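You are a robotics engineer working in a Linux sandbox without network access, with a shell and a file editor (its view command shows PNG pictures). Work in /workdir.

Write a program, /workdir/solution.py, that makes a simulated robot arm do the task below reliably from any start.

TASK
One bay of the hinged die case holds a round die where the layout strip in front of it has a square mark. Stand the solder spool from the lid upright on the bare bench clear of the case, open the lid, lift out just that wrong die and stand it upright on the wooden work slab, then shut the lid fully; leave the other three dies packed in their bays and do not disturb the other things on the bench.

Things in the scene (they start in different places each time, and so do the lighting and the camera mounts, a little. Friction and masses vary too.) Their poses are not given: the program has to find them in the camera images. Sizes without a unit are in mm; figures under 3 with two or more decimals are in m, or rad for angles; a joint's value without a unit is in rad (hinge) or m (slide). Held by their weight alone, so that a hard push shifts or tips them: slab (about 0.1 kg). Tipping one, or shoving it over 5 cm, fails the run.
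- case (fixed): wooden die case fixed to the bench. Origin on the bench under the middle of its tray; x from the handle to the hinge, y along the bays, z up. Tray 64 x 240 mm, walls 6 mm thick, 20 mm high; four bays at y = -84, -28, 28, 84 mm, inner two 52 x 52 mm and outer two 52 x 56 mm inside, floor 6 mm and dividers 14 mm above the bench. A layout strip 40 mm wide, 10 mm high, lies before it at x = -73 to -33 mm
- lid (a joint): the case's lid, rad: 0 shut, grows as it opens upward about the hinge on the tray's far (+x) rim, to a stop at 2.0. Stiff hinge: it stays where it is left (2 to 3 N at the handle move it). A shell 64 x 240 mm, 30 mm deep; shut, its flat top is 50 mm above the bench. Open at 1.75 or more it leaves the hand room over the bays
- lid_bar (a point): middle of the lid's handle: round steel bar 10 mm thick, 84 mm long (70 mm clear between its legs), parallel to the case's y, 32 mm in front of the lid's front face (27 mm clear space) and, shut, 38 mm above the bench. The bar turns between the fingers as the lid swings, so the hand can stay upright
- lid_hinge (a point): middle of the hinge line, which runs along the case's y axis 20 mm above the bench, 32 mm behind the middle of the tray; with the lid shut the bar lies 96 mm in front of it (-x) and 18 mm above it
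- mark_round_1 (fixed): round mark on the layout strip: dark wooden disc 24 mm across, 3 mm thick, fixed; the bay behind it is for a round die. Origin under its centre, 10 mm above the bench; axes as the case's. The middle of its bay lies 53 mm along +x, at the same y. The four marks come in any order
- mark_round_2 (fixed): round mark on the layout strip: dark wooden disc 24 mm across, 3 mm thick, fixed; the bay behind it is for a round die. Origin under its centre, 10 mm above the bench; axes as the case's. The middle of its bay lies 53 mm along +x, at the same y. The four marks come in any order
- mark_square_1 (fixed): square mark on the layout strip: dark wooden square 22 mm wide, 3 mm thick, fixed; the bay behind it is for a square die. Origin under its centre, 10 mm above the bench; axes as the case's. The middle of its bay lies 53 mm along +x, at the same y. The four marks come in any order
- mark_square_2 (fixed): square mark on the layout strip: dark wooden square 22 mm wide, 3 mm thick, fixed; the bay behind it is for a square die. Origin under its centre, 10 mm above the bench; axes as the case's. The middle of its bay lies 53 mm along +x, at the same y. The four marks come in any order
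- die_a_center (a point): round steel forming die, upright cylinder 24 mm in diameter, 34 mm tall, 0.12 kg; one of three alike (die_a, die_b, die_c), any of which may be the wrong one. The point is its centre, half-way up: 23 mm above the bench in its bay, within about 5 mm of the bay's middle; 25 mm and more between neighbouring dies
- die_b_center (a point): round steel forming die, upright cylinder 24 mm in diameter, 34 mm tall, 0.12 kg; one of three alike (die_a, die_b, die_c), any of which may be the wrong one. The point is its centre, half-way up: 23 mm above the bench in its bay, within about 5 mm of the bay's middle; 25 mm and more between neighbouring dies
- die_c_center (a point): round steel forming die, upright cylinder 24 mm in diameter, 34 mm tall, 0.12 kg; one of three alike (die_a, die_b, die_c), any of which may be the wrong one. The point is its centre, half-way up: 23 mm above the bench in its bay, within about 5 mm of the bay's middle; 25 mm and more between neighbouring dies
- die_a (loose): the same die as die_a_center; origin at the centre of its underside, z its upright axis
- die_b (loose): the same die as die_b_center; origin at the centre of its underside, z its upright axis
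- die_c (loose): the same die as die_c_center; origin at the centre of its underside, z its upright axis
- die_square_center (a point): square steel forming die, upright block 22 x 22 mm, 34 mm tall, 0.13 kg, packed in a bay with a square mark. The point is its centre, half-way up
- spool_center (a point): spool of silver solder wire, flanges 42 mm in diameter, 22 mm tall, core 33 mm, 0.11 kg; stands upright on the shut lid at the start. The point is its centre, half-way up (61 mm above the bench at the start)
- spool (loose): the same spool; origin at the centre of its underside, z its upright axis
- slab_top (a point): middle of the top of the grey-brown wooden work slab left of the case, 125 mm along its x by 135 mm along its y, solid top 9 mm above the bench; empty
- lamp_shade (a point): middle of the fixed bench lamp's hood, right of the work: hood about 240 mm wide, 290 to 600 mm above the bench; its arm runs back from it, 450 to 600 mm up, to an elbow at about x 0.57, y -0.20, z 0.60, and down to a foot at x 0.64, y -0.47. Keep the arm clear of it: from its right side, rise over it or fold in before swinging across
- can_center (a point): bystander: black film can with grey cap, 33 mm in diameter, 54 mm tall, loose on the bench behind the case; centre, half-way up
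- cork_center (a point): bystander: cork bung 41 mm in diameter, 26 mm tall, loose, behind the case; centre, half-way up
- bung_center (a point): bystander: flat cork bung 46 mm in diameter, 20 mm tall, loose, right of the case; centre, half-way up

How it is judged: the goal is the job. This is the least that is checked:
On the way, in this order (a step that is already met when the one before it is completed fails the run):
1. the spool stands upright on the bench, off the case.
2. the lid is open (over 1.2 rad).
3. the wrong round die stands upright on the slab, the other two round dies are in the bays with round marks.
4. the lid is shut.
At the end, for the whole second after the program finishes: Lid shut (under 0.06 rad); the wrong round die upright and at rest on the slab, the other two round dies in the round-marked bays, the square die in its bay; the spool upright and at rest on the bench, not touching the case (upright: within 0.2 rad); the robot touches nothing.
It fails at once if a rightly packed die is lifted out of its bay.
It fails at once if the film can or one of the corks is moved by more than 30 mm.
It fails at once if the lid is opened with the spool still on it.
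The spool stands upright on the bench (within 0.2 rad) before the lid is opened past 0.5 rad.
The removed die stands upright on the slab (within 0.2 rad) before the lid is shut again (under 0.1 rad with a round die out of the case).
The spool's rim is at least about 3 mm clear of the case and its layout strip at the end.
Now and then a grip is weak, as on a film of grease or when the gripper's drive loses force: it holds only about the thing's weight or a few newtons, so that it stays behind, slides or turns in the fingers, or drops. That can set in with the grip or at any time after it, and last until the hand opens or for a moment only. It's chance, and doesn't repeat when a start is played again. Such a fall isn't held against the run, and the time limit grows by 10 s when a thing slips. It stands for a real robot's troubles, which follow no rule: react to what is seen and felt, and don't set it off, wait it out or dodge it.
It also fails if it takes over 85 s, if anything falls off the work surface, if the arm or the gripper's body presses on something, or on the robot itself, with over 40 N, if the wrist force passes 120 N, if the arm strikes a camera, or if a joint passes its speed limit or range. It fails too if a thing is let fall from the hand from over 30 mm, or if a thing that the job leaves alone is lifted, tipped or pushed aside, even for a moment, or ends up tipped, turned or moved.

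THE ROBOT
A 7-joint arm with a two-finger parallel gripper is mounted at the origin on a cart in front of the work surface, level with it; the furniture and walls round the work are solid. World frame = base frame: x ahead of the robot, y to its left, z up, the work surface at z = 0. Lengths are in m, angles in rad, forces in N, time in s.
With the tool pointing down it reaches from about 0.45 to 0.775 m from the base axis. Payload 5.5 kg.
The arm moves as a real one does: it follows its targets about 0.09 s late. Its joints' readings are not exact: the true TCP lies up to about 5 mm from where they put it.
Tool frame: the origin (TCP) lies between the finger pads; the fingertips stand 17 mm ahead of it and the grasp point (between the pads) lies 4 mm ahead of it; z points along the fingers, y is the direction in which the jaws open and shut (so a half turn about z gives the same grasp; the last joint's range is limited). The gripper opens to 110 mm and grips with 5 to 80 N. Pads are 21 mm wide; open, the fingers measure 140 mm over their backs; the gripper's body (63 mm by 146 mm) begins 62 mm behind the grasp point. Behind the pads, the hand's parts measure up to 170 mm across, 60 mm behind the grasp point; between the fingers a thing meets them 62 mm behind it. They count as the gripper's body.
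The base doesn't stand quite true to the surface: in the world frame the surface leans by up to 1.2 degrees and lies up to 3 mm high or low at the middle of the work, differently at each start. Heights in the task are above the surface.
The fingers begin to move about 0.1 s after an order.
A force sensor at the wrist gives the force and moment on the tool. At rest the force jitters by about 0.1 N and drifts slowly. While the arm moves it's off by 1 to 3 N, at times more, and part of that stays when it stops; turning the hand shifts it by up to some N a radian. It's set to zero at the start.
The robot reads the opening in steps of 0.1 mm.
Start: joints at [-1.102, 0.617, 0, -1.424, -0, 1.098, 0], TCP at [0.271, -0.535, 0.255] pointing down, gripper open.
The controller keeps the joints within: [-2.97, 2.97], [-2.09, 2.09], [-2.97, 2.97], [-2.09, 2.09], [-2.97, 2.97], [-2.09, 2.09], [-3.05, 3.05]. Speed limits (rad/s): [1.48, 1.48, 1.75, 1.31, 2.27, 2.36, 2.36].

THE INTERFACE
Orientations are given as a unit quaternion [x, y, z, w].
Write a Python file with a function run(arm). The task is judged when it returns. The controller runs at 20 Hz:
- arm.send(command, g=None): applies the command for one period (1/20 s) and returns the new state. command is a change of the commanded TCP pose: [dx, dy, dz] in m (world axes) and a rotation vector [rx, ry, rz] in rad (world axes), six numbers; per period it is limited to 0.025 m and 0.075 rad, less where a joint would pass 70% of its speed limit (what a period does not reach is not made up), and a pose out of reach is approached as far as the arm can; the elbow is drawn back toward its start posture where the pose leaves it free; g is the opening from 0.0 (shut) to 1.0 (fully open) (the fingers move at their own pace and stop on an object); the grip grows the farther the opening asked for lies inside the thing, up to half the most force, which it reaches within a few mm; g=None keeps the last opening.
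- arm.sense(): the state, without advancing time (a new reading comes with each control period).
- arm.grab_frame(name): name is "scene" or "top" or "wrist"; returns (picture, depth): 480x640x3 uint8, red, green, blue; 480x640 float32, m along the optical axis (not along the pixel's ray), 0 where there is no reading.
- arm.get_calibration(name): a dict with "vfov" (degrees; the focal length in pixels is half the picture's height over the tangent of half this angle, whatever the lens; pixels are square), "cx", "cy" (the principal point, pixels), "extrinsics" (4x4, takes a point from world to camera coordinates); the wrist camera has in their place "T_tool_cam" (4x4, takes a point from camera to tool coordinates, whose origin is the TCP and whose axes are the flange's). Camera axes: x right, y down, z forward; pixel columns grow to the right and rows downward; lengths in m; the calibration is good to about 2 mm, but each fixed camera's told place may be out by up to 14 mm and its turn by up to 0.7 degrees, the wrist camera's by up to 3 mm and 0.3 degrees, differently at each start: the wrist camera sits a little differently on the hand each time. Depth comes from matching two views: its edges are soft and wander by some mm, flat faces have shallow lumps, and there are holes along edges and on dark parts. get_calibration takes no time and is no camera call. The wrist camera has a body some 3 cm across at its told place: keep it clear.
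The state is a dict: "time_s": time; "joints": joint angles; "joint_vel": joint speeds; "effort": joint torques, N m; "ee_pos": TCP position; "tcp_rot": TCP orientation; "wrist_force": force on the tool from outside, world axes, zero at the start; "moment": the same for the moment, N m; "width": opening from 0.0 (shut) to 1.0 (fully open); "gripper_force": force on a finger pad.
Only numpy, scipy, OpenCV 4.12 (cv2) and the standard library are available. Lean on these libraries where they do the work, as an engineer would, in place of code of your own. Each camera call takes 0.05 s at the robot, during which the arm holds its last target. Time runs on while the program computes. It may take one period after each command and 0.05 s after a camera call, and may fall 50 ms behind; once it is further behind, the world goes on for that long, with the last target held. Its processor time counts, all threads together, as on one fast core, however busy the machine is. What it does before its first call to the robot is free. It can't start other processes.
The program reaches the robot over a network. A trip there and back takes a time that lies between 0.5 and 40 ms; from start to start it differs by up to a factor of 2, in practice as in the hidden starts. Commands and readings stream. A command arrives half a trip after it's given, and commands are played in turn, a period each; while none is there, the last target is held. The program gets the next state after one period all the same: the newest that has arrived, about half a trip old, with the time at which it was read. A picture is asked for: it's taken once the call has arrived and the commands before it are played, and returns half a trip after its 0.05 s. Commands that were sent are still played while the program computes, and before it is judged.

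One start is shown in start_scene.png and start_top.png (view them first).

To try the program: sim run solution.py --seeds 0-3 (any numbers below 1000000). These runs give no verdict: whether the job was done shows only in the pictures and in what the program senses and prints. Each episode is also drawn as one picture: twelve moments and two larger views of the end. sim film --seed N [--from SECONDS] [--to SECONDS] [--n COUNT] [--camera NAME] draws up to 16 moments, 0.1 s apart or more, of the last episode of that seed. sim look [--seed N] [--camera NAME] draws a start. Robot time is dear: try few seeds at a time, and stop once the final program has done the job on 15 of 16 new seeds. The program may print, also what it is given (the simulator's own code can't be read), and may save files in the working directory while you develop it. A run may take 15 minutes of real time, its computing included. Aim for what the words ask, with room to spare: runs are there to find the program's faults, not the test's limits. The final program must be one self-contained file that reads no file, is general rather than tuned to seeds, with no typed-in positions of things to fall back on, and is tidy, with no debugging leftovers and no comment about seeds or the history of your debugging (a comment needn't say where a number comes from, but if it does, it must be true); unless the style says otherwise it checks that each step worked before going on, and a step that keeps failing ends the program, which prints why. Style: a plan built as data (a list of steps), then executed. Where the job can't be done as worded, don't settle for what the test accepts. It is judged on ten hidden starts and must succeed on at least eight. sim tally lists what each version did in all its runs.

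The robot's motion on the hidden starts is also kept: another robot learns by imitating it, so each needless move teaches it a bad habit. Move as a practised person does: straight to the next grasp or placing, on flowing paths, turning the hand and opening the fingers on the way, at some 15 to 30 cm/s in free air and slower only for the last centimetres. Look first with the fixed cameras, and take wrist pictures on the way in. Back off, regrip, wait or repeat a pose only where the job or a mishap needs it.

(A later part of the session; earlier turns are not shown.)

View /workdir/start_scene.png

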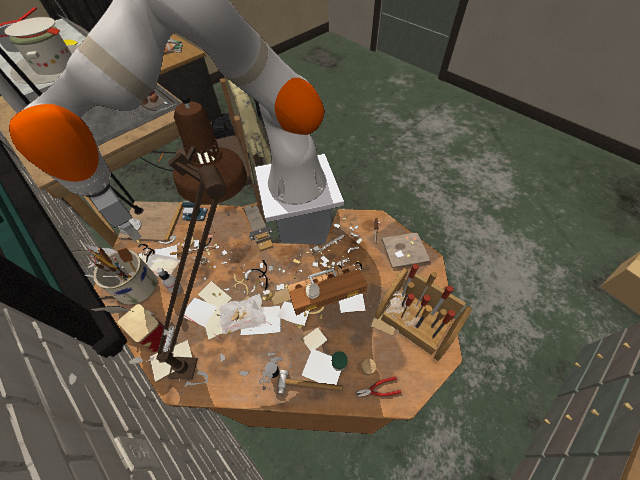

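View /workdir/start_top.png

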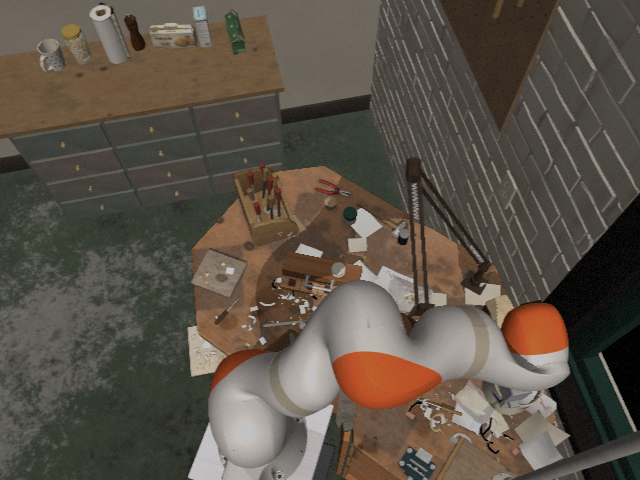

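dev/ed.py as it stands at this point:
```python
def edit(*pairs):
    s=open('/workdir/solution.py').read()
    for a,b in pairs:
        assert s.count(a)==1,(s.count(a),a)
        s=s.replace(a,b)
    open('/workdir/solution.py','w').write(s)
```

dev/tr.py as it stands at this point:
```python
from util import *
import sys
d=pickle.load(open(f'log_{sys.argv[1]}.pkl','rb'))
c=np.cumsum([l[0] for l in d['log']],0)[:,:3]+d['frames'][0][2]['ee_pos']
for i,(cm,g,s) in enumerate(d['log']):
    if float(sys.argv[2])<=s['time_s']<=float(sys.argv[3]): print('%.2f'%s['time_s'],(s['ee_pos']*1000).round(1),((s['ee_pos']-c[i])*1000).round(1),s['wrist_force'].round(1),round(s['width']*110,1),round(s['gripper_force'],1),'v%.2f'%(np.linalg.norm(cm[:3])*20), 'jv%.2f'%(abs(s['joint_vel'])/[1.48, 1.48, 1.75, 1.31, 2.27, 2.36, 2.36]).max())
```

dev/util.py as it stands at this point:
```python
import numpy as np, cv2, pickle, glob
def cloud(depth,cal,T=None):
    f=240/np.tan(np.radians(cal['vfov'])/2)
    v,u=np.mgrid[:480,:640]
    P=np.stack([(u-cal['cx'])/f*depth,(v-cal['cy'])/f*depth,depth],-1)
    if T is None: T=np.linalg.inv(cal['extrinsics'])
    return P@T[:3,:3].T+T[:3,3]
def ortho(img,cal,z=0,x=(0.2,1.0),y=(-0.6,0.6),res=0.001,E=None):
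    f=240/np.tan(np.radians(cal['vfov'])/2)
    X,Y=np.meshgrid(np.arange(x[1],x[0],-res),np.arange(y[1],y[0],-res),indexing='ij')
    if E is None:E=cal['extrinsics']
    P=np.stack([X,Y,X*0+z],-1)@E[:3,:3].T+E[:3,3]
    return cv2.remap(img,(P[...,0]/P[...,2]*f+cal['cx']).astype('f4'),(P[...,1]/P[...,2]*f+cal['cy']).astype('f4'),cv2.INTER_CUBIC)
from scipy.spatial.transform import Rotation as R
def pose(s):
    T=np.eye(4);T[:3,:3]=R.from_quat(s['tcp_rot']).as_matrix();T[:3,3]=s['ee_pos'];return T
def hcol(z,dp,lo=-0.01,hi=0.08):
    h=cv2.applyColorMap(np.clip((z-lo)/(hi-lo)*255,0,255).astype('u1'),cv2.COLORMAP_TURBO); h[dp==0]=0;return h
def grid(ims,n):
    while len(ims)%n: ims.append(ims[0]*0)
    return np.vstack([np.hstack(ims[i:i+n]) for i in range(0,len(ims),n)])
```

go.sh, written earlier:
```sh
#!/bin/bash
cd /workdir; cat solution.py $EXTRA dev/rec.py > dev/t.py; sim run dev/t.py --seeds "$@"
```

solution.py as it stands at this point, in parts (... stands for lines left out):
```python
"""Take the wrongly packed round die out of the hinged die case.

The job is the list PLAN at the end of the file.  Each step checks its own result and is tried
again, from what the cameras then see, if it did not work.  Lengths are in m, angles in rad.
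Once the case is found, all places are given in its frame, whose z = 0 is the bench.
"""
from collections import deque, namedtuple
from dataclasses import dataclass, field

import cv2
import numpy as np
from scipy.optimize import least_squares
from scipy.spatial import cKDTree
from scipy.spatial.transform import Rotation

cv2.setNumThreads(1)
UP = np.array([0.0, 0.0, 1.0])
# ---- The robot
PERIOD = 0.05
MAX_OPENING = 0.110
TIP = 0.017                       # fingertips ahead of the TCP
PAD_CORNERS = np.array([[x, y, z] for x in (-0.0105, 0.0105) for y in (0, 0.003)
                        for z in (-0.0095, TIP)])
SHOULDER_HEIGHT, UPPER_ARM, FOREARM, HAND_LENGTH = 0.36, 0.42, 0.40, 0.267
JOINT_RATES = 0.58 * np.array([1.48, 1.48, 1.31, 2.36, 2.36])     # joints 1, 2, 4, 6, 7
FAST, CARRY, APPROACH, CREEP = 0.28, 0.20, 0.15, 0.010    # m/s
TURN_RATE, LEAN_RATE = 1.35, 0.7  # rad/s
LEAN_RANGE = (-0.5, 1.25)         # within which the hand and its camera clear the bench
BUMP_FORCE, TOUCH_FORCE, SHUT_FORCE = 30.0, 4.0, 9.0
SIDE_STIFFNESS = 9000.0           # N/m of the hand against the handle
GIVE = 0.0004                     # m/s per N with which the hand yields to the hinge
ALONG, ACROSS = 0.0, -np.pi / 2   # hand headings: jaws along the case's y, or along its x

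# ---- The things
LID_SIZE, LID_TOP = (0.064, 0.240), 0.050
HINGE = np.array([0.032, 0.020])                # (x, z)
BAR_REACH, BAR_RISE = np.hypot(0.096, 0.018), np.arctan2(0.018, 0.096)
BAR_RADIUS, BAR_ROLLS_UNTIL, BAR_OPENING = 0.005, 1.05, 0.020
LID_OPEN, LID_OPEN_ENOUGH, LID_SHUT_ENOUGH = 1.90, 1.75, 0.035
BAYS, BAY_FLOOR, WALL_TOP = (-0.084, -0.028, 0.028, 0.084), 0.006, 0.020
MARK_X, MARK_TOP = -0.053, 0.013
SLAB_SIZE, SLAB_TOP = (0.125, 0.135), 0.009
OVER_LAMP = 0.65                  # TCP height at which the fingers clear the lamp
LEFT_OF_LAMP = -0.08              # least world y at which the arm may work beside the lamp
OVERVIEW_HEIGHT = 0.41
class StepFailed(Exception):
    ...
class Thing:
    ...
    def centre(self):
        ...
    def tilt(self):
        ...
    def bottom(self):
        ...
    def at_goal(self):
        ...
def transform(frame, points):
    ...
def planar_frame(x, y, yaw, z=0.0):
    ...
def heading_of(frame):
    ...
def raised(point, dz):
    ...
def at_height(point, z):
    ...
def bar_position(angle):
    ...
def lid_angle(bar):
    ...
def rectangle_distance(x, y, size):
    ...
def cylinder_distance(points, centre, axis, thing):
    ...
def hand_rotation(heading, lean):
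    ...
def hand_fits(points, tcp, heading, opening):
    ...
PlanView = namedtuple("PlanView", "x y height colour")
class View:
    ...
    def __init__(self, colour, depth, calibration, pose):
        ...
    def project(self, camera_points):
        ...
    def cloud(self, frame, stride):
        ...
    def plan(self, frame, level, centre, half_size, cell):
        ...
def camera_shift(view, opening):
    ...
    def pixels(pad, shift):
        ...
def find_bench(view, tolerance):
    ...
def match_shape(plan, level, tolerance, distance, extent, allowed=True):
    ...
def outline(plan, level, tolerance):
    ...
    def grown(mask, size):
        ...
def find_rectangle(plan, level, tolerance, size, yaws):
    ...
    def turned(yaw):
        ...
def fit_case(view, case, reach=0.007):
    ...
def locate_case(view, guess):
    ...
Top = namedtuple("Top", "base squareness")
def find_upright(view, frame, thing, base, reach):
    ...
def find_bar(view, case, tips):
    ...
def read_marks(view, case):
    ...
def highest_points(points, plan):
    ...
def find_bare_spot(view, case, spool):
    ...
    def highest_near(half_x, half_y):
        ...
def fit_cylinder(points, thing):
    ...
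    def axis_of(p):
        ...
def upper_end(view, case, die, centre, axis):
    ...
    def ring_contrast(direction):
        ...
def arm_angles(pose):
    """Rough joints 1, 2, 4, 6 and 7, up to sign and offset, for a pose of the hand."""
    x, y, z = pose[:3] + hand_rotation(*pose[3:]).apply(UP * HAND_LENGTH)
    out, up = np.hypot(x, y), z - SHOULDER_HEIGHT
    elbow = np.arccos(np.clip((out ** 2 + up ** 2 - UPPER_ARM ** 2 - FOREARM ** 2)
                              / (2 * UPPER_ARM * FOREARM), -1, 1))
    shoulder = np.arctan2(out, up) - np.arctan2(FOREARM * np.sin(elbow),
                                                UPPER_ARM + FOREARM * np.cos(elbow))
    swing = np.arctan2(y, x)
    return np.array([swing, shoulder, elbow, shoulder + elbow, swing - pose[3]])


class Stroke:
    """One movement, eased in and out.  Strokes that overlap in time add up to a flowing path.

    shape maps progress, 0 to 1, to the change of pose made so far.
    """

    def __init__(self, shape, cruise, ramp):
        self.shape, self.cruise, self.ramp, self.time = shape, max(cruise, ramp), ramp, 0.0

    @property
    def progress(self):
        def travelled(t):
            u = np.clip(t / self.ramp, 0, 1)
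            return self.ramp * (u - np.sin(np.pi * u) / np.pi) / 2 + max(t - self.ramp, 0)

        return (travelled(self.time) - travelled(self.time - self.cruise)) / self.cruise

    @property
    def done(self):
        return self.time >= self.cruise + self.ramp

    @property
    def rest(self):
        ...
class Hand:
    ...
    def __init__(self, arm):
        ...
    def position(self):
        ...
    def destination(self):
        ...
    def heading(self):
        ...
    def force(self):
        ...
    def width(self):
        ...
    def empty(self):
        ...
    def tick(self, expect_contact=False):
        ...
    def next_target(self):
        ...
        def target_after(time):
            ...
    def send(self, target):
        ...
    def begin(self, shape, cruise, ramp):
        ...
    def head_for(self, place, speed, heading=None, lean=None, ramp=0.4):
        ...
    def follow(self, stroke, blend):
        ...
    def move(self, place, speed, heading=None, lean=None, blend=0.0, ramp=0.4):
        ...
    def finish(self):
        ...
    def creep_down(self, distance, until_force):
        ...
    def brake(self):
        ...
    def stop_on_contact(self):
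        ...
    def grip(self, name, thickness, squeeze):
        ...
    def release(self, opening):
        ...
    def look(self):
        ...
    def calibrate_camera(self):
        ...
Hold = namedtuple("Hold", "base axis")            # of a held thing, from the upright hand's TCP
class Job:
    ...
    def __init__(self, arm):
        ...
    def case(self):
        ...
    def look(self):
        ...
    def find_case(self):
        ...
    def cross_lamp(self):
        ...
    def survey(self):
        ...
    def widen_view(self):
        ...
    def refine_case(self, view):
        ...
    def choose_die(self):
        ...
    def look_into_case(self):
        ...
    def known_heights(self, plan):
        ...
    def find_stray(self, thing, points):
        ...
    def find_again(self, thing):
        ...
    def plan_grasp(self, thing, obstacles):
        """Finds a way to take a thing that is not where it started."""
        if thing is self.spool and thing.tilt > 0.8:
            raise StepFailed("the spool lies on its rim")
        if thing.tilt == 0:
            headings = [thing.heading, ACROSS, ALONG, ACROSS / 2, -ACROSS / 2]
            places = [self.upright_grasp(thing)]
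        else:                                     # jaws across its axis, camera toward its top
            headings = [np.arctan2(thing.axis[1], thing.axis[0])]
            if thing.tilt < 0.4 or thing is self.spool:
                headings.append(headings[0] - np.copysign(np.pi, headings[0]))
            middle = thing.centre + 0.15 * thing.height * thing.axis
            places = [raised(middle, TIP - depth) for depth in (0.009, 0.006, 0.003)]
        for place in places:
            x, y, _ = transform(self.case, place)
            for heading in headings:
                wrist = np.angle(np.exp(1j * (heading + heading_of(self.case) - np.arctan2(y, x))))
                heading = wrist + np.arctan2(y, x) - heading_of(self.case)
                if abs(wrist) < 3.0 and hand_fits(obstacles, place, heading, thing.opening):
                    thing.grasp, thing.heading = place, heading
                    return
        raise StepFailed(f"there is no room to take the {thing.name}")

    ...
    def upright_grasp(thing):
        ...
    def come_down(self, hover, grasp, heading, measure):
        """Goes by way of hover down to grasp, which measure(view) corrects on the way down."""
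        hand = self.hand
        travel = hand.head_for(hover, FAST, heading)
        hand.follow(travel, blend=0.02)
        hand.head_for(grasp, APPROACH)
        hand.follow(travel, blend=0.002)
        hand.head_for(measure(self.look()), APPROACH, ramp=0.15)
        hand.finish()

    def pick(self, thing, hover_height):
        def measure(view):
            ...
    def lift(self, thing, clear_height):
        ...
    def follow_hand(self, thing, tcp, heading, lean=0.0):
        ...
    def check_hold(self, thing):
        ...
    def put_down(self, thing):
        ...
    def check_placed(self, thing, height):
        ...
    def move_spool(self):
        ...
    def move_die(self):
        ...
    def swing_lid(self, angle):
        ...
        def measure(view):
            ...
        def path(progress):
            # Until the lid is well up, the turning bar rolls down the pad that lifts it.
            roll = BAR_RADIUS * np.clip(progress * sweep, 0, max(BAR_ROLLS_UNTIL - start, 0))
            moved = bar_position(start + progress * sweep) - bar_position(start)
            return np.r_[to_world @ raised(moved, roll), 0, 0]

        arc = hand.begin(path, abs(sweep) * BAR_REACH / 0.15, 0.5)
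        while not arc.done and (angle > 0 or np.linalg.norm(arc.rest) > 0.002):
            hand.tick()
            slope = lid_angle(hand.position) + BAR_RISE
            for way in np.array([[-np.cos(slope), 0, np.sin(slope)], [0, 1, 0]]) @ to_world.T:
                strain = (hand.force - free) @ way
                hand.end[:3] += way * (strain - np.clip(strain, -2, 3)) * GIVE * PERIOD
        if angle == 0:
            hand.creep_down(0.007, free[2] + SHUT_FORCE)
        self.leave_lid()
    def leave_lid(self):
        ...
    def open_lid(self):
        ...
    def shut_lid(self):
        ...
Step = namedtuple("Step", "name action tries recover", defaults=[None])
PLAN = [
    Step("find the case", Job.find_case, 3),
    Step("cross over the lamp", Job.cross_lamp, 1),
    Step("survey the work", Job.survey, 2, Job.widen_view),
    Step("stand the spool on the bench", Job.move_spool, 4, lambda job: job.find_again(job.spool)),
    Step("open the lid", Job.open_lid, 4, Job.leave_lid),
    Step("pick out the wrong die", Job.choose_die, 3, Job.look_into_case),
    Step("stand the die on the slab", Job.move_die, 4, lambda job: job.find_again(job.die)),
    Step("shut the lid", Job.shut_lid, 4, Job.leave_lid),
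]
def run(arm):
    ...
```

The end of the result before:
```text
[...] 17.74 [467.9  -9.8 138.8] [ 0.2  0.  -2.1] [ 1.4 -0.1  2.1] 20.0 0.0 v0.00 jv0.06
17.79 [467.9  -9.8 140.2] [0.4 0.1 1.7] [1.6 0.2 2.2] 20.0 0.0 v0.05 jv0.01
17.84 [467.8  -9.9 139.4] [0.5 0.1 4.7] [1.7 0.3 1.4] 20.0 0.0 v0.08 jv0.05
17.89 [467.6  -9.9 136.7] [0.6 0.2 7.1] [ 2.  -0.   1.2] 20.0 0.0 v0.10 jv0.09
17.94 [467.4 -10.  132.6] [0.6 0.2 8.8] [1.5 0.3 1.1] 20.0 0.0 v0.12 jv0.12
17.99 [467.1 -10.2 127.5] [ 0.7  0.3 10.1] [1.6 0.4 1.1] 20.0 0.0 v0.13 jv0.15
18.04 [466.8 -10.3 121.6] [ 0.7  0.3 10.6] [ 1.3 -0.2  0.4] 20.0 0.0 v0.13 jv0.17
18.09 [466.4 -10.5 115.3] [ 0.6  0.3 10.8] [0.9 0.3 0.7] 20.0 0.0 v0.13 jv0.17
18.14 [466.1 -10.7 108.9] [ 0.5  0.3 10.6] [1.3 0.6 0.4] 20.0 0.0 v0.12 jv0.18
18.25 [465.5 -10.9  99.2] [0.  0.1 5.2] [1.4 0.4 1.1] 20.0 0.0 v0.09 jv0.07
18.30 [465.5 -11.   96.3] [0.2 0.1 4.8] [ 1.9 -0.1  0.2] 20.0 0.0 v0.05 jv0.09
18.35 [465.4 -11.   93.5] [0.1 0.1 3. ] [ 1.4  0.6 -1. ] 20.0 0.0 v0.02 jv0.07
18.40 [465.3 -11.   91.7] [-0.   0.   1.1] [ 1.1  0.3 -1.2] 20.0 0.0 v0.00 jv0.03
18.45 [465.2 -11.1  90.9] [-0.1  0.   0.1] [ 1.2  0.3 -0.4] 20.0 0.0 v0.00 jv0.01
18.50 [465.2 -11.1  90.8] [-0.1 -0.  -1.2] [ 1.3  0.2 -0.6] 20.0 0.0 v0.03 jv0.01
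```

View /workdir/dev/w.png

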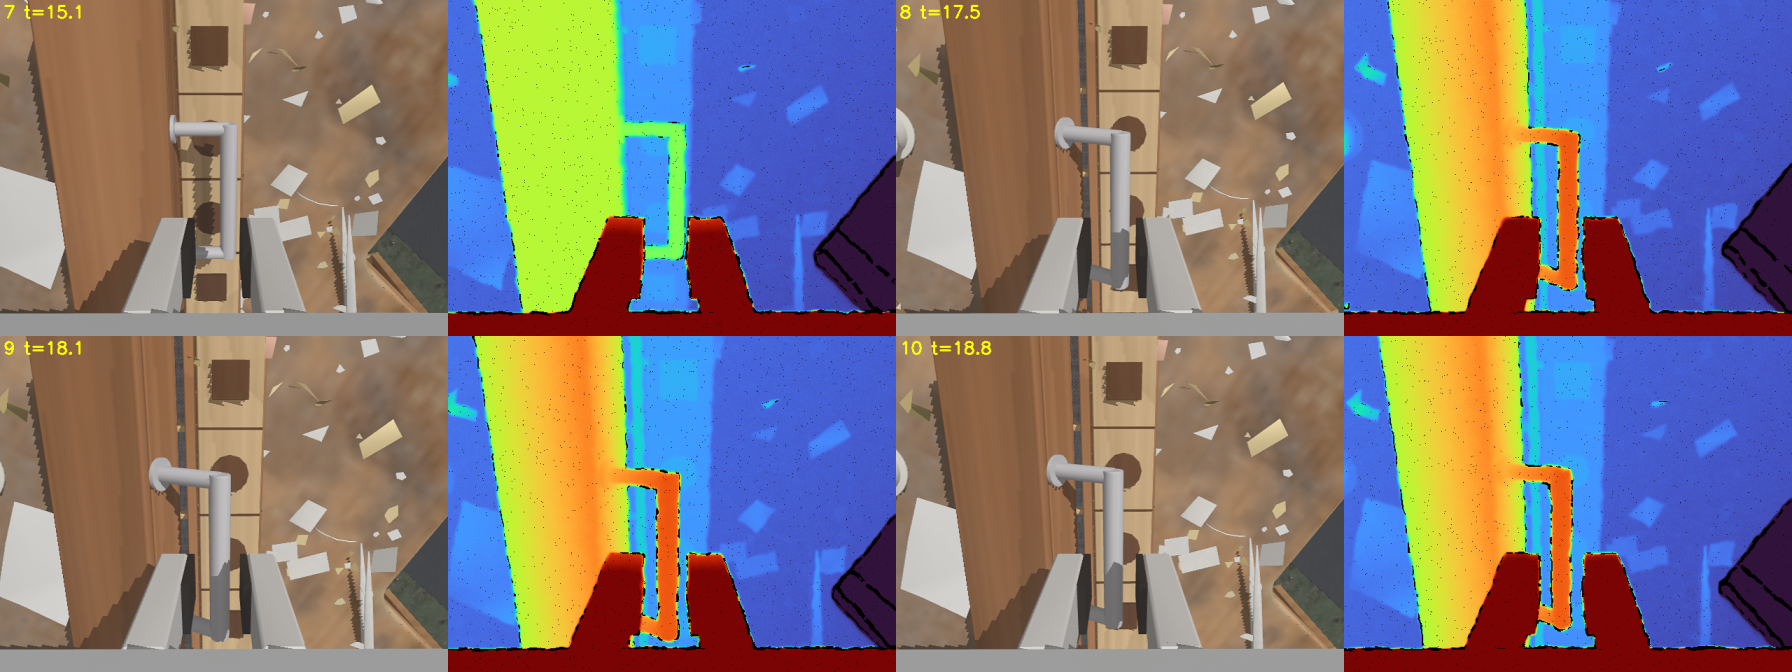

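```bash
cd /workdir/dev; python3 - <<'E'
from ed import edit
edit(('''        hand.follow(travel, blend=0.02)
        hand.head_for(grasp, APPROACH)
''','''        while max((stroke.time_left for stroke in hand.strokes), default=0) > 0.3:
            hand.tick()
        hand.head_for(grasp, APPROACH)
'''),
('''    @property
    def done(self):
        return self.time >= self.cruise + self.ramp
''','''    @property
    def time_left(self):
        return self.cruise + self.ramp - self.time

    @property
    def done(self):
        return self.time_left <= 0
'''),
('''                strain = (hand.force - free) @ way
''','''                strain = (hand.force - free) @ way
                if abs(strain) > BIND_FORCE:
                    hand.stop_on_contact()
                    raise StepFailed("the handle binds in the fingers")
'''),
("BUMP_FORCE, TOUCH_FORCE, SHUT_FORCE = 30.0, 4.0, 9.0","BUMP_FORCE, BIND_FORCE, TOUCH_FORCE, SHUT_FORCE = 30.0, 25.0, 4.0, 9.0"))
E
EXTRA="dev/d3.py dev/drop.py" ./go.sh 20-21
```

```text
seed 20: ran (47.54 s, 0.29 s of it while the program computed)
  peaks (forces smoothed over 0.04 s; joint_speed as a share of its limit): {'wrist_N': 36.51, 'joint_speed': 0.58}
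  printed:
    8.1 s, stand the spool on the bench: the spool slipped from the fingers
    16.7 s, open the lid: the handle binds in the fingers
    The wrong die is in bay 1 from the right.
    26.1 s, stand the die on the slab: the die slipped from the fingers
    27.0 s, stand the die on the slab: there is no room to take the die
    27.9 s, stand the die on the slab: there is no room to take the die
    Done.
    log 6089
seed 21: ran (34.0 s, 0.31 s of it while the program computed)
  peaks (forces smoothed over 0.04 s; joint_speed as a share of its limit): {'wrist_N': 72.28, 'joint_speed': 0.58}
  printed:
    8.3 s, stand the spool on the bench: the spool slipped from the fingers
    17.0 s, open the lid: the handle binds in the fingers
    The wrong die is in bay 1 from the right.
    26.3 s, stand the die on the slab: the die slipped from the fingers
    27.3 s, stand the die on the slab: there is no room to take the die
    28.2 s, stand the die on the slab: there is no room to take the die
    32.7 s, stand the die on the slab: the hand ran into something
    Stopped: could not stand the die on the slab.
    log 8643
seed 20 drawn, picture: /workdir/pics/film_61_20.png
seed 21 drawn, picture: /workdir/pics/film_61_21.png
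2 run
```

```bash
cd /workdir/dev; python3 tr.py 8643 31.8 33; python3 - <<'E'
from util import *
ims=[]
for t in('6089','8643'):
    d=pickle.load(open(f'log_{t}.pkl','rb'));F=[f for f in d['frames'] if f[0]=='wrist' and 26<f[2]['time_s']<31][-3:]
    for f in F: print(t,f[2]['time_s'],f[2]['ee_pos']);ims.append(f[1][0][...,::-1])
cv2.imwrite('w.png',grid(ims,3))
E
cd ..; sim film --seed 21 --from 31.3 --to 32.8 --n 6 --camera wrist | grep -o '/workdir.*png' | xargs -I{} cp {} dev/w2.png
```

View /workdir/dev/w.png

View /workdir/dev/w2.png

```text
31.80 [383.9  75.  146.7] [98.8 20.5 22.9] [-1.6 -2.4  1.1] 35.1 0.0 v0.14 jv0.11
31.85 [383.3  75.1 143.1] [102.8  21.7  25.2] [-2.3 -2.   2.2] 35.1 0.0 v0.15 jv0.14
31.90 [382.9  75.  138.6] [106.7  23.2  27.5] [-2.6 -1.6  1.8] 35.1 0.0 v0.16 jv0.17
31.95 [382.7  74.6 132.9] [111.6  24.9  29.2] [-2.8 -1.2  1.4] 35.1 0.0 v0.18 jv0.20
32.00 [382.4  73.9 126.4] [118.2  25.6  30.2] [-2.8 -2.   0.8] 35.1 0.0 v0.21 jv0.22
32.05 [381.9  73.3 119.4] [124.1  25.4  30.7] [-2.8 -2.1  0.2] 35.1 0.0 v0.20 jv0.23
32.10 [381.1  73.4 112.2] [128.4  25.8  31. ] [-2.4 -2.   0.6] 35.1 0.0 v0.18 jv0.24
32.15 [380.3  73.9 104.8] [131.5  27.6  31.1] [-2.9 -0.8  1. ] 35.1 0.0 v0.17 jv0.24
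32.20 [379.6  73.8  97.4] [134.4  29.5  31.2] [-2.3 -0.9  0.4] 35.1 0.0 v0.17 jv0.24
32.25 [379.   73.1  89.9] [138.3  30.9  31.1] [-2.5 -1.1  0.1] 35.1 0.0 v0.18 jv0.24
32.30 [378.3  71.9  82.2] [144.1  30.5  31. ] [-3.  -2.2  0.4] 35.1 0.0 v0.20 jv0.25
32.35 [377.2  71.4  74.5] [148.8  30.1  30.5] [-2.1 -2.1 -0.3] 35.1 0.0 v0.19 jv0.25
32.40 [375.8  71.6  66.9] [151.4  30.3  29.4] [-2.2 -1.6 -0.2] 35.1 0.0 v0.15 jv0.24
32.45 [374.4  72.1  59.7] [152.7  31.4  27.6] [-2.8 -1.8 -0.3] 35.1 0.0 v0.12 jv0.21
32.50 [373.2  72.2  53.5] [153.8  34.   25.3] [-3.4 -0.8 -1.1] 35.1 0.0 v0.10 jv0.18
32.55 [372.4  71.2  48.5] [156.4  35.2  22.7] [-2.8 -1.1 -1.6] 35.1 0.0 v0.10 jv0.14
32.60 [371.7  69.8  44.7] [161.2  33.8  20.2] [-1.6 -3.  -1.6] 35.1 0.0 v0.11 jv0.10
32.65 [370.7  69.3  42.2] [165.4  33.3  18. ] [ 1.3 -3.4 64.3] 35.1 33.1 v0.10 jv0.05
32.70 [371.1  69.6  41.9] [145.2  28.9   5.9] [-6.6 -7.4 60.1] 35.1 31.0 v0.48 jv0.16
6089 26.9667 [0.43612025 0.11282627 0.16848517]
6089 27.8833 [0.43511411 0.11314534 0.22878235]
6089 28.7833 [0.4341514 0.1134903 0.2887691]
8643 27.2167 [0.45731937 0.12827553 0.17152088]
8643 28.125 [0.45828591 0.12864871 0.23179155]
8643 29.0417 [0.45928829 0.12904751 0.29178862]
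```

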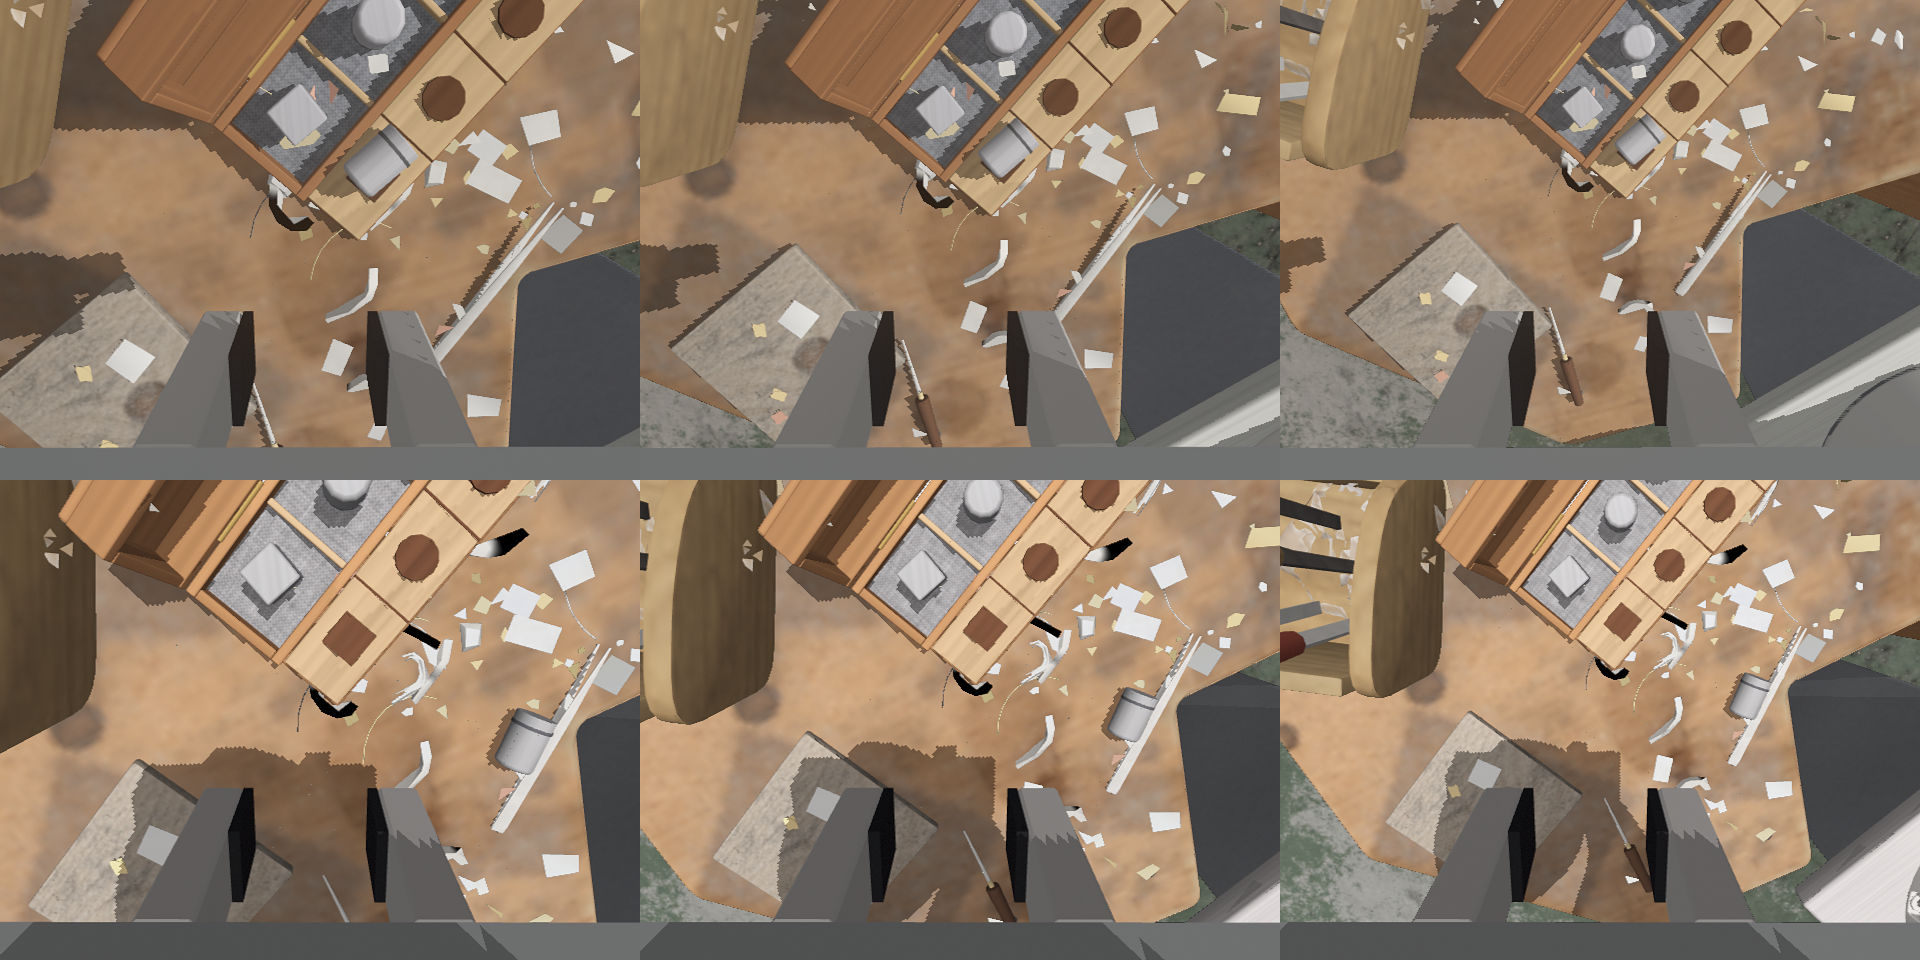

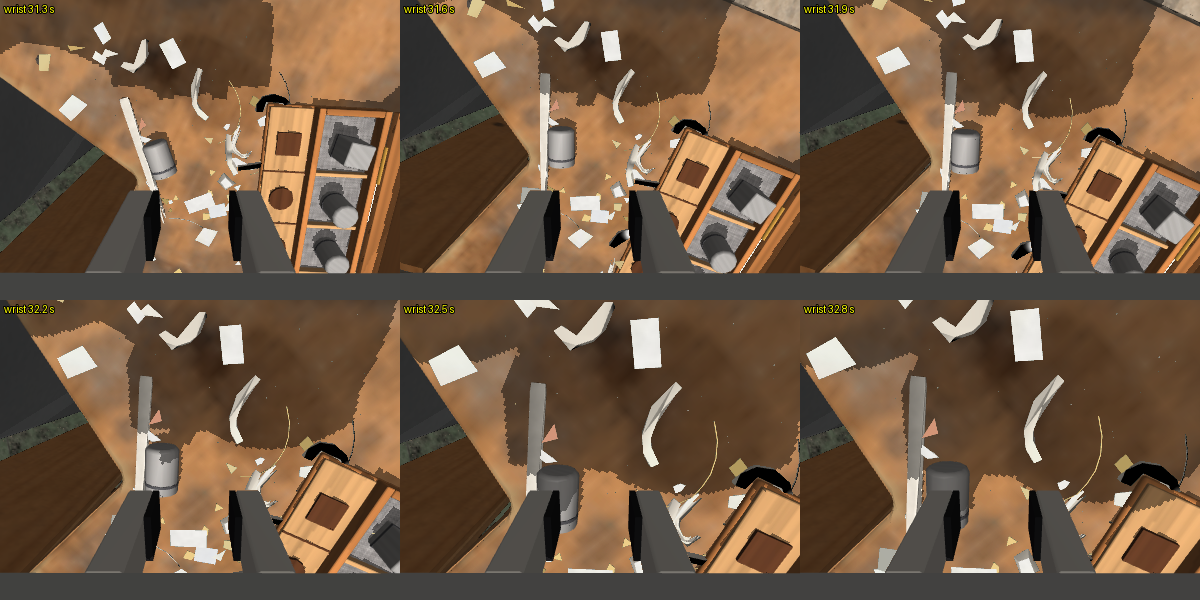

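```bash
cd /workdir/dev; python3 - <<'E'
from ed import edit
s=open('../solution.py').read()
a=s.index('        for place in places:');b=s.index('        raise StepFailed(f"there is no room')
edit((s[a:b],'''        for opening, place, heading in product((thing.opening, 2 * thing.radius + 0.006), places,
                                               headings):
            radial = np.arctan2(y, x) - heading_of(self.case)
            wrist = np.angle(np.exp(1j * (heading - radial)))
            if abs(wrist) < 3.0 and hand_fits(obstacles, place, heading, opening):
                thing.opening, thing.grasp, thing.heading = opening, place, radial + wrist
                return
'''),
('''            raise StepFailed("the spool lies on its rim")
''','''            raise StepFailed("the spool lies on its rim")
        x, y, _ = transform(self.case, thing.centre)
        if not REACH[0] < np.hypot(x, y) < REACH[1]:
            raise StepFailed(f"the {thing.name} is out of reach")
'''),
("JOINT_RATES =","REACH = (0.415, 0.775)            # of the upright hand, from the base axis\nJOINT_RATES ="),
("from dataclasses import dataclass, field\n","from dataclasses import dataclass, field\nfrom itertools import product\n"))
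E
EXTRA="dev/d3.py dev/drop.py" ./go.sh 20; cd ..; awk 'length>100' solution.py
```

```text
seed 20: ran (48.16 s, 0.31 s of it while the program computed)
  peaks (forces smoothed over 0.04 s; joint_speed as a share of its limit): {'wrist_N': 36.69, 'joint_speed': 0.58}
  printed:
    8.1 s, stand the spool on the bench: the spool slipped from the fingers
    16.6 s, open the lid: the handle binds in the fingers
    The wrong die is in bay 1 from the right.
    26.1 s, stand the die on the slab: the die slipped from the fingers
    27.0 s, stand the die on the slab: there is no room to take the die
    27.9 s, stand the die on the slab: there is no room to take the die
    Done.
    log 6089
seed 20 drawn, picture: /workdir/pics/film_62_20.png
1 run
```

```bash
cd /workdir/dev; cat > off4.py <<'E'
import sys;sys.path.insert(0,'..')
from util import *
from solution import *
d=pickle.load(open('log_6089.pkl','rb'));c=d['cal']['wrist'];M=c['T_tool_cam'].copy();M[:3,3]+=camera_shift(View(*d['frames'][1][1],c,c['T_tool_cam']),.11)
fr=d['frames'][0][1];cs=d['cal']['scene'];v=View(*fr,cs,np.linalg.inv(cs['extrinsics']))
r=find_rectangle(v.plan(find_bench(v,.003), LID_TOP, (0.6, 0.05), (0.3, 0.4), 0.004), LID_TOP, 0.012, LID_SIZE, np.arange(-1, 1, 0.06))
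q=d['frames'][2];case=locate_case(View(*q[1],c,pose(q[2])@M),planar_frame(*r[1:]))
die=Thing('d',.012,.034,0,0,0,0)
for q in [f for f in d['frames'] if 26.5<f[2]['time_s']<29.5]:
    P=View(*q[1],c,pose(q[2])@M).cloud(case,2);P=P[P[:,2]<.14]
    n=P[(P[:,0]<-.036)&(P[:,0]>-.08)&(abs(P[:,1]-.09)<.04)&(P[:,2]>.022)]
    m,ce,ax=fit_cylinder(n,die);ax*=np.sign(ax[1]);print(m,ce,ax)
    O=P[cylinder_distance(P,ce,ax,die)>.004]
    for op in(.035,.03):
      for dp in(.006,.003):
        Q=hand_rotation(np.arctan2(ax[1],ax[0]),0).inv().apply(O-raised(ce+.005*ax,TIP-dp));x,y,z=Q.T
        f=(abs(x)<.013)&(abs(y)>op/2-.001)&(abs(y)<op/2+.017)&(z>-TIP-.001);b=(abs(x)<.038)&(abs(y)<.09)&(z>.05)
        print(op,dp,f.sum(),b.sum(),(Q[f].mean(0)*1e3).round() if f.any() else '')
E
python3 off4.py
```

```text
0.00046969407434077946 [-0.04995676  0.07476518  0.02404338] [0.12931652 0.99157805 0.00708513]
0.035 0.006 101 0 [ -1. -19. -16.]
0.035 0.003 5 0 [ -2. -19. -18.]
0.03 0.006 116 0 [ -0. -19. -16.]
0.03 0.003 7 0 [  1. -18. -18.]
0.0005787816324692268 [-0.0494406   0.08041177  0.02388194] [ 0.11246004  0.99345618 -0.01993864]
0.035 0.006 60 0 [ -2. -19. -16.]
0.035 0.003 15 0 [ -0. -18. -17.]
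0.03 0.006 71 0 [ -1. -18. -16.]
0.03 0.003 15 0 [ -0. -18. -17.]
0.0005953627226784671 [-0.05066385  0.07560453  0.02440284] [ 0.16520054  0.98600128 -0.02258889]
0.035 0.006 37 0 [ -1. -20. -16.]
0.035 0.003 2 0 [  4. -19. -18.]
0.03 0.006 41 0 [  0. -19. -17.]
0.03 0.003 2 0 [  4. -19. -18.]
```

```bash
cd /workdir; md5sum solution.py; (sim run solution.py --seeds 400-407; sim run solution.py --seeds 408-415) > dev/final.txt; grep -v -e drawn -e printed dev/final.txt | sed 's/peaks.*limit)://' | paste -s | sed 's/seed /\nseed /g; s/\s\s\+/ /g'
```

```text
4f3c40a6d60dfa29fa9387caf8d5b52f  solution.py

seed 400: ran (27.84 s) {'wrist_N': 27.01, 'joint_speed': 0.58} The wrong die is in bay 4 from the right. Done. seed 401: ran (28.19 s) {'wrist_N': 26.01, 'joint_speed': 0.58} The wrong die is in bay 3 from the right. Done. seed 402: ran (28.36 s) {'wrist_N': 28.56, 'joint_speed': 0.58} The wrong die is in bay 4 from the right. Done. seed 403: ran (28.25 s) {'wrist_N': 29.47, 'joint_speed': 0.58} The wrong die is in bay 2 from the right. Done. seed 404: ran (28.88 s) {'wrist_N': 25.76, 'joint_speed': 0.58} The wrong die is in bay 1 from the right. Done. seed 405: ran (28.93 s) {'wrist_N': 21.28, 'joint_speed': 0.58} The wrong die is in bay 1 from the right. Done. seed 406: ran (28.64 s) {'wrist_N': 29.8, 'joint_speed': 0.58} The wrong die is in bay 2 from the right. Done. seed 407: ran (28.83 s) {'wrist_N': 32.26, 'joint_speed': 0.58} The wrong die is in bay 3 from the right. Done.	8 run seed 408: ran (28.35 s) {'wrist_N': 27.04, 'joint_speed': 0.58} The wrong die is in bay 1 from the right. Done. seed 409: ran (28.61 s) {'wrist_N': 33.77, 'joint_speed': 0.58} The wrong die is in bay 4 from the right. Done. seed 410: ran (27.89 s) {'wrist_N': 29.41, 'joint_speed': 0.58} The wrong die is in bay 3 from the right. Done. seed 411: ran (28.28 s) {'wrist_N': 33.01, 'joint_speed': 0.58} The wrong die is in bay 3 from the right. Done. seed 412: ran (28.69 s) {'wrist_N': 33.87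, 'joint_speed': 0.58} The wrong die is in bay 2 from the right. Done. seed 413: ran (29.1 s) {'wrist_N': 25.23, 'joint_speed': 0.58} The wrong die is in bay 1 from the right. Done. seed 414: ran (28.09 s) {'wrist_N': 22.84, 'joint_speed': 0.58} The wrong die is in bay 3 from the right. Done. seed 415: ran (28.63 s) {'wrist_N': 22.08, 'joint_speed': 0.58} The wrong die is in bay 1 from the right. Done.	8 run
```

```bash
cd /workdir; python3 - <<'E'
import re,subprocess,cv2,glob,numpy as np
ims=[]
for s,T in re.findall(r'seed (\d+): ran \(([\d.]+)',open('dev/final.txt').read()):
    T=float(T);o=subprocess.run(f'sim film --seed {s} --from {T-6.9:.1f} --to {T-5.3:.1f} --n 9 --camera wrist',shell=True,capture_output=True,text=True).stdout
    I=cv2.imread(re.search(r'/workdir\S+png',o)[0]);E=cv2.imread(glob.glob(f'pics/film_*_{s}.png')[-1])
    r=np.hstack([I[:300,:400],I[600:900,800:],cv2.resize(E[675:,:600],(400,300))]);cv2.putText(r,s,(300,30),0,1,(0,255,255),2)
    ims.append(cv2.resize(r,None,fx=.8,fy=.8,interpolation=cv2.INTER_AREA))
cv2.imwrite('dev/all.png',np.vstack([np.hstack(ims[i:i+2]) for i in range(0,16,2)]))
E
sim tally | tail -30; md5sum solution.py; rm -rf __pycache__
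```

View /workdir/dev/all.png

```text
versions 1-8: 15 runs
version 9, dev/t.py: 4 runs, on seeds 8-11; peak wrist force 32 N, highest fall 0 mm, largest shift of a thing to be left alone 0 mm
version 10, solution.py: 8 runs, on seeds 100-107; peak wrist force 36 N, highest fall 0 mm, largest shift of a thing to be left alone 0 mm
version 11, dev/t.py: 1 runs, on seeds 105; peak wrist force 24 N, highest fall 0 mm, largest shift of a thing to be left alone 0 mm
version 12, solution.py: 8 runs, on seeds 200-207; peak wrist force 51 N, highest fall 0 mm, largest shift of a thing to be left alone 0 mm
version 13, dev/t.py: 1 runs, on seeds 205; peak wrist force 50 N, highest fall 0 mm, largest shift of a thing to be left alone 0 mm
version 14, dev/t.py: 3 runs, on seeds 1,104,205; peak wrist force 31 N, highest fall 0 mm, largest shift of a thing to be left alone 0 mm
version 15, solution.py: 16 runs, on seeds 300-315; peak wrist force 33 N, highest fall 0 mm, largest shift of a thing to be left alone 0 mm
version 16, dev/t.py: 1 runs, on seeds 309; peak wrist force 6 N, highest fall 0 mm, largest shift of a thing to be left alone 0 mm
version 17, dev/t.py: 2 runs, on seeds 20-21; peak wrist force 61 N, highest fall 12 mm, largest shift of a thing to be left alone 0 mm
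version 18, dev/t.py: 2 runs, on seeds 20-21; peak wrist force 72 N, highest fall 18 mm, largest shift of a thing to be left alone 0 mm
version 19, dev/t.py: 1 runs, on seeds 20; peak wrist force 37 N, highest fall 11 mm, largest shift of a thing to be left alone 0 mm
version 20, solution.py as it stands: 16 runs, on seeds 400-415; peak wrist force 34 N, highest fall 0 mm, largest shift of a thing to be left alone 0 mm
4f3c40a6d60dfa29fa9387caf8d5b52f  solution.py
```

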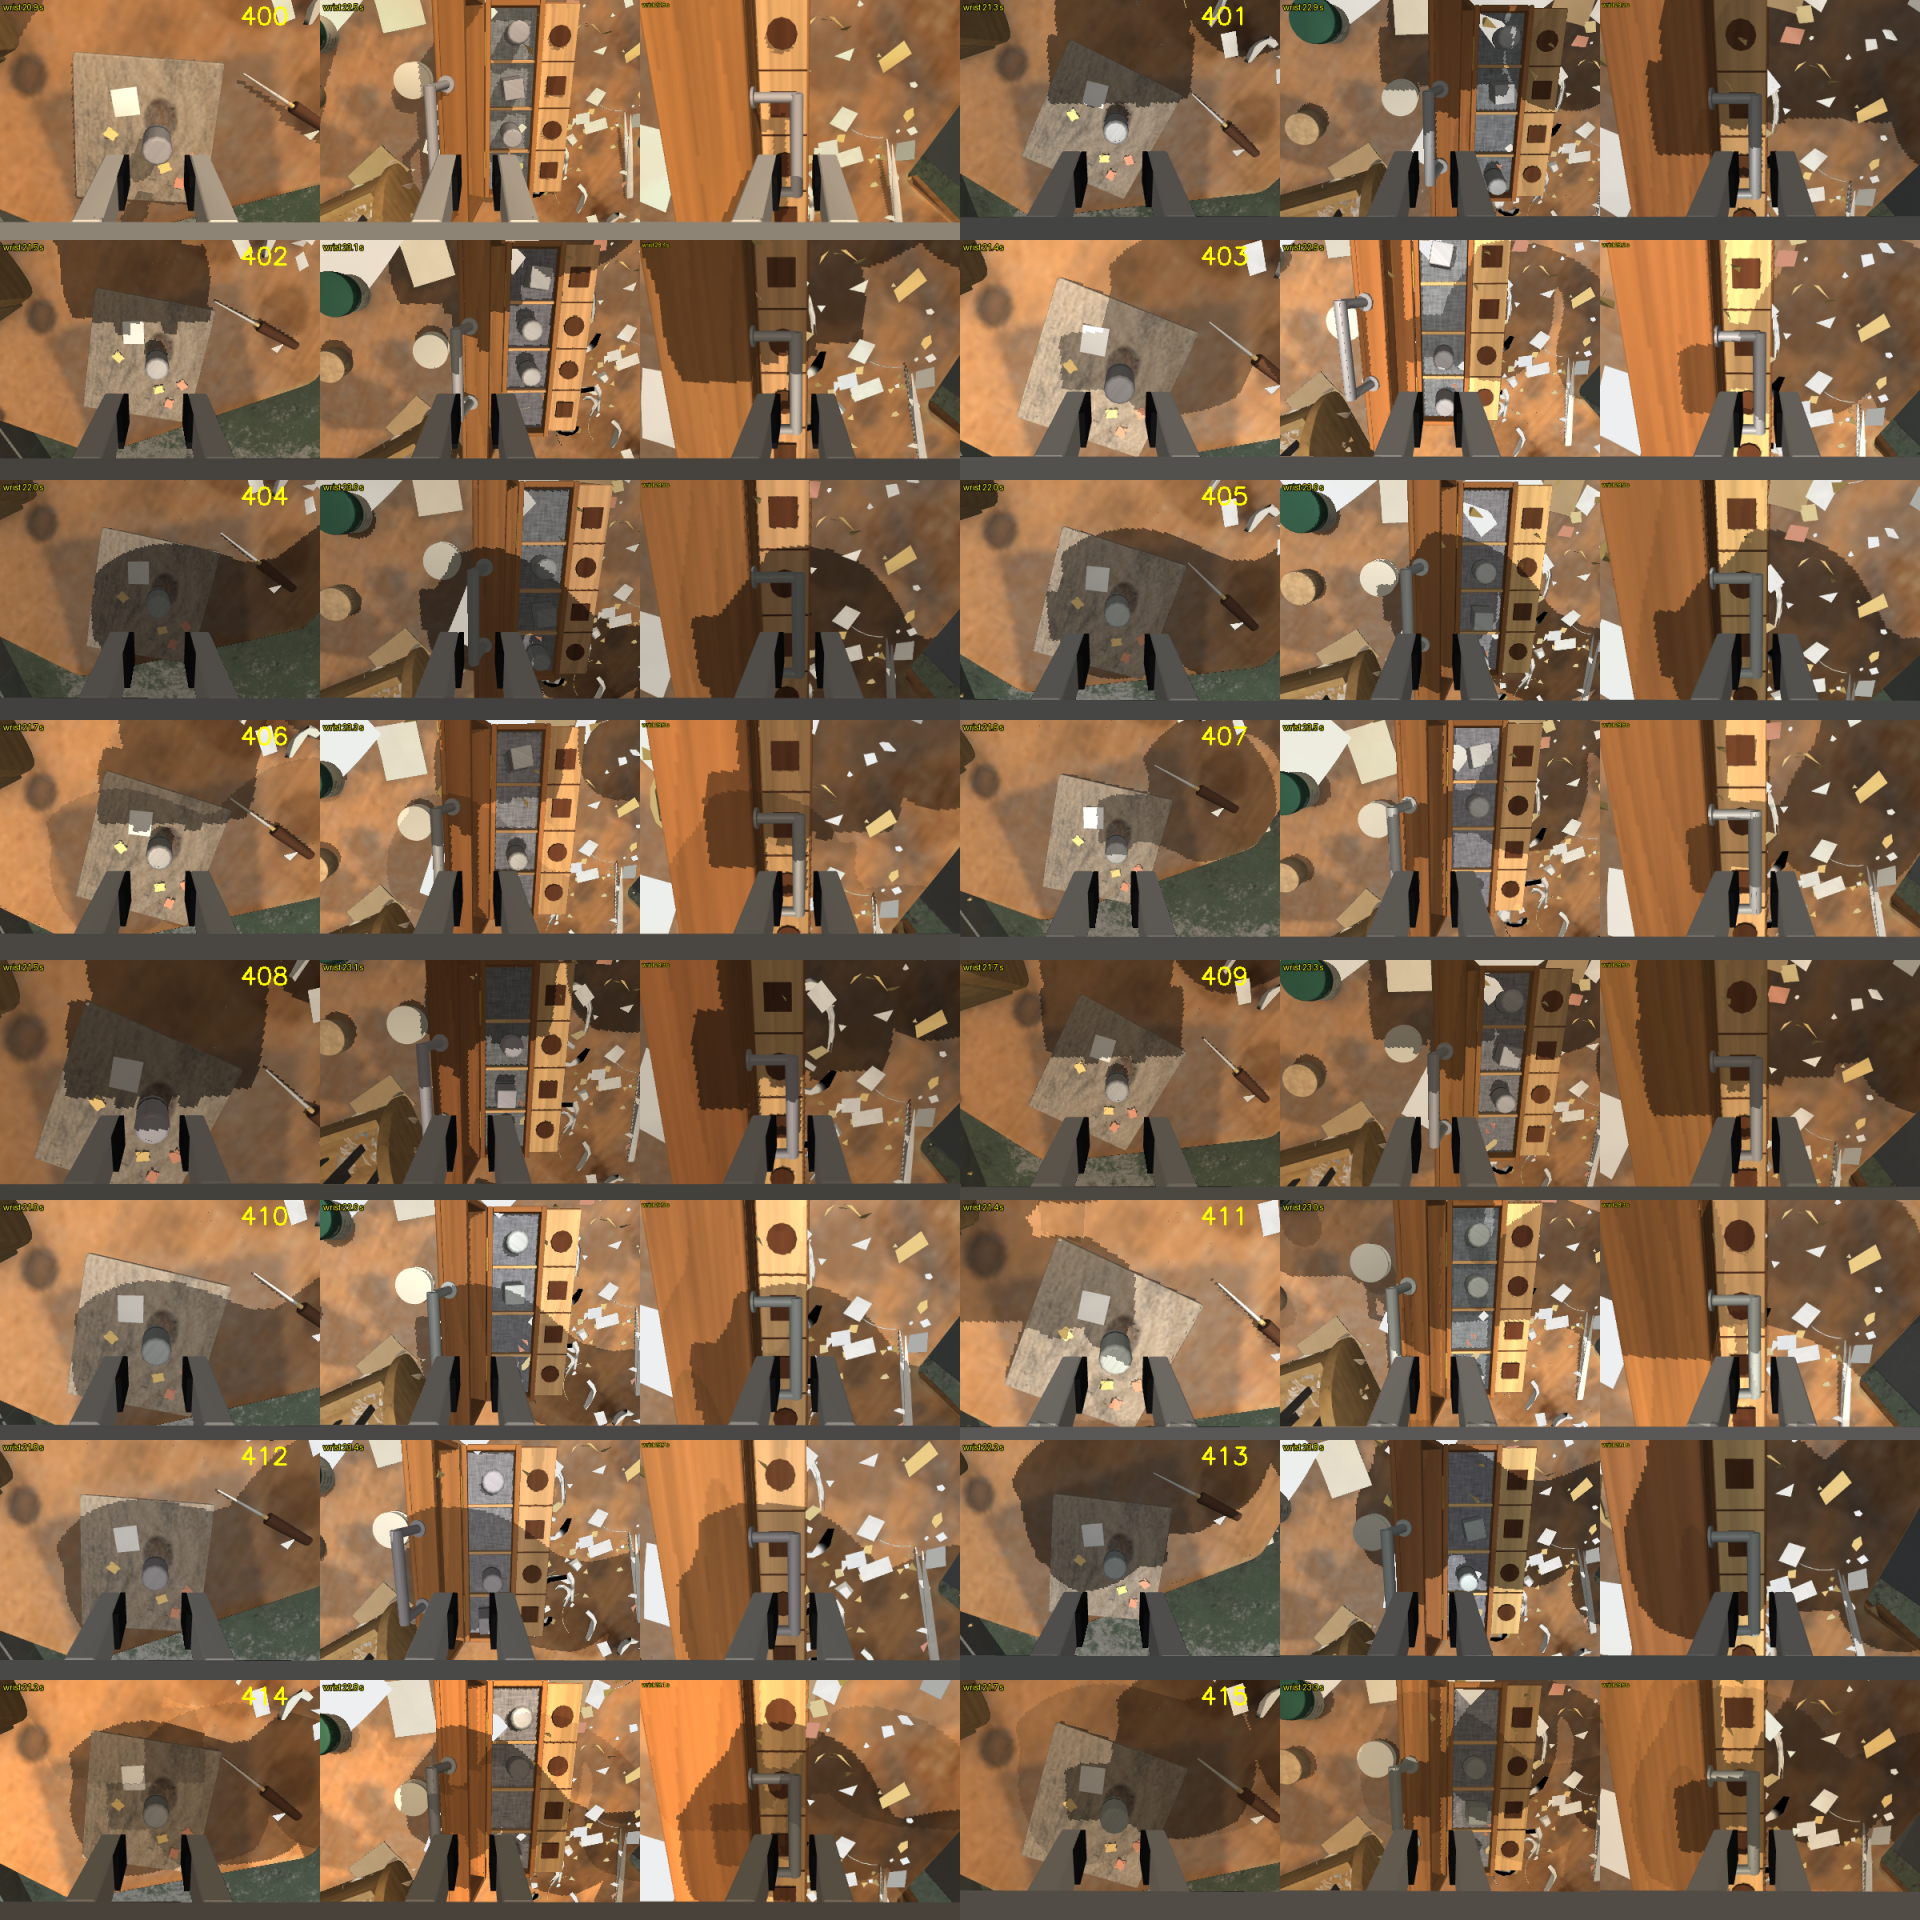

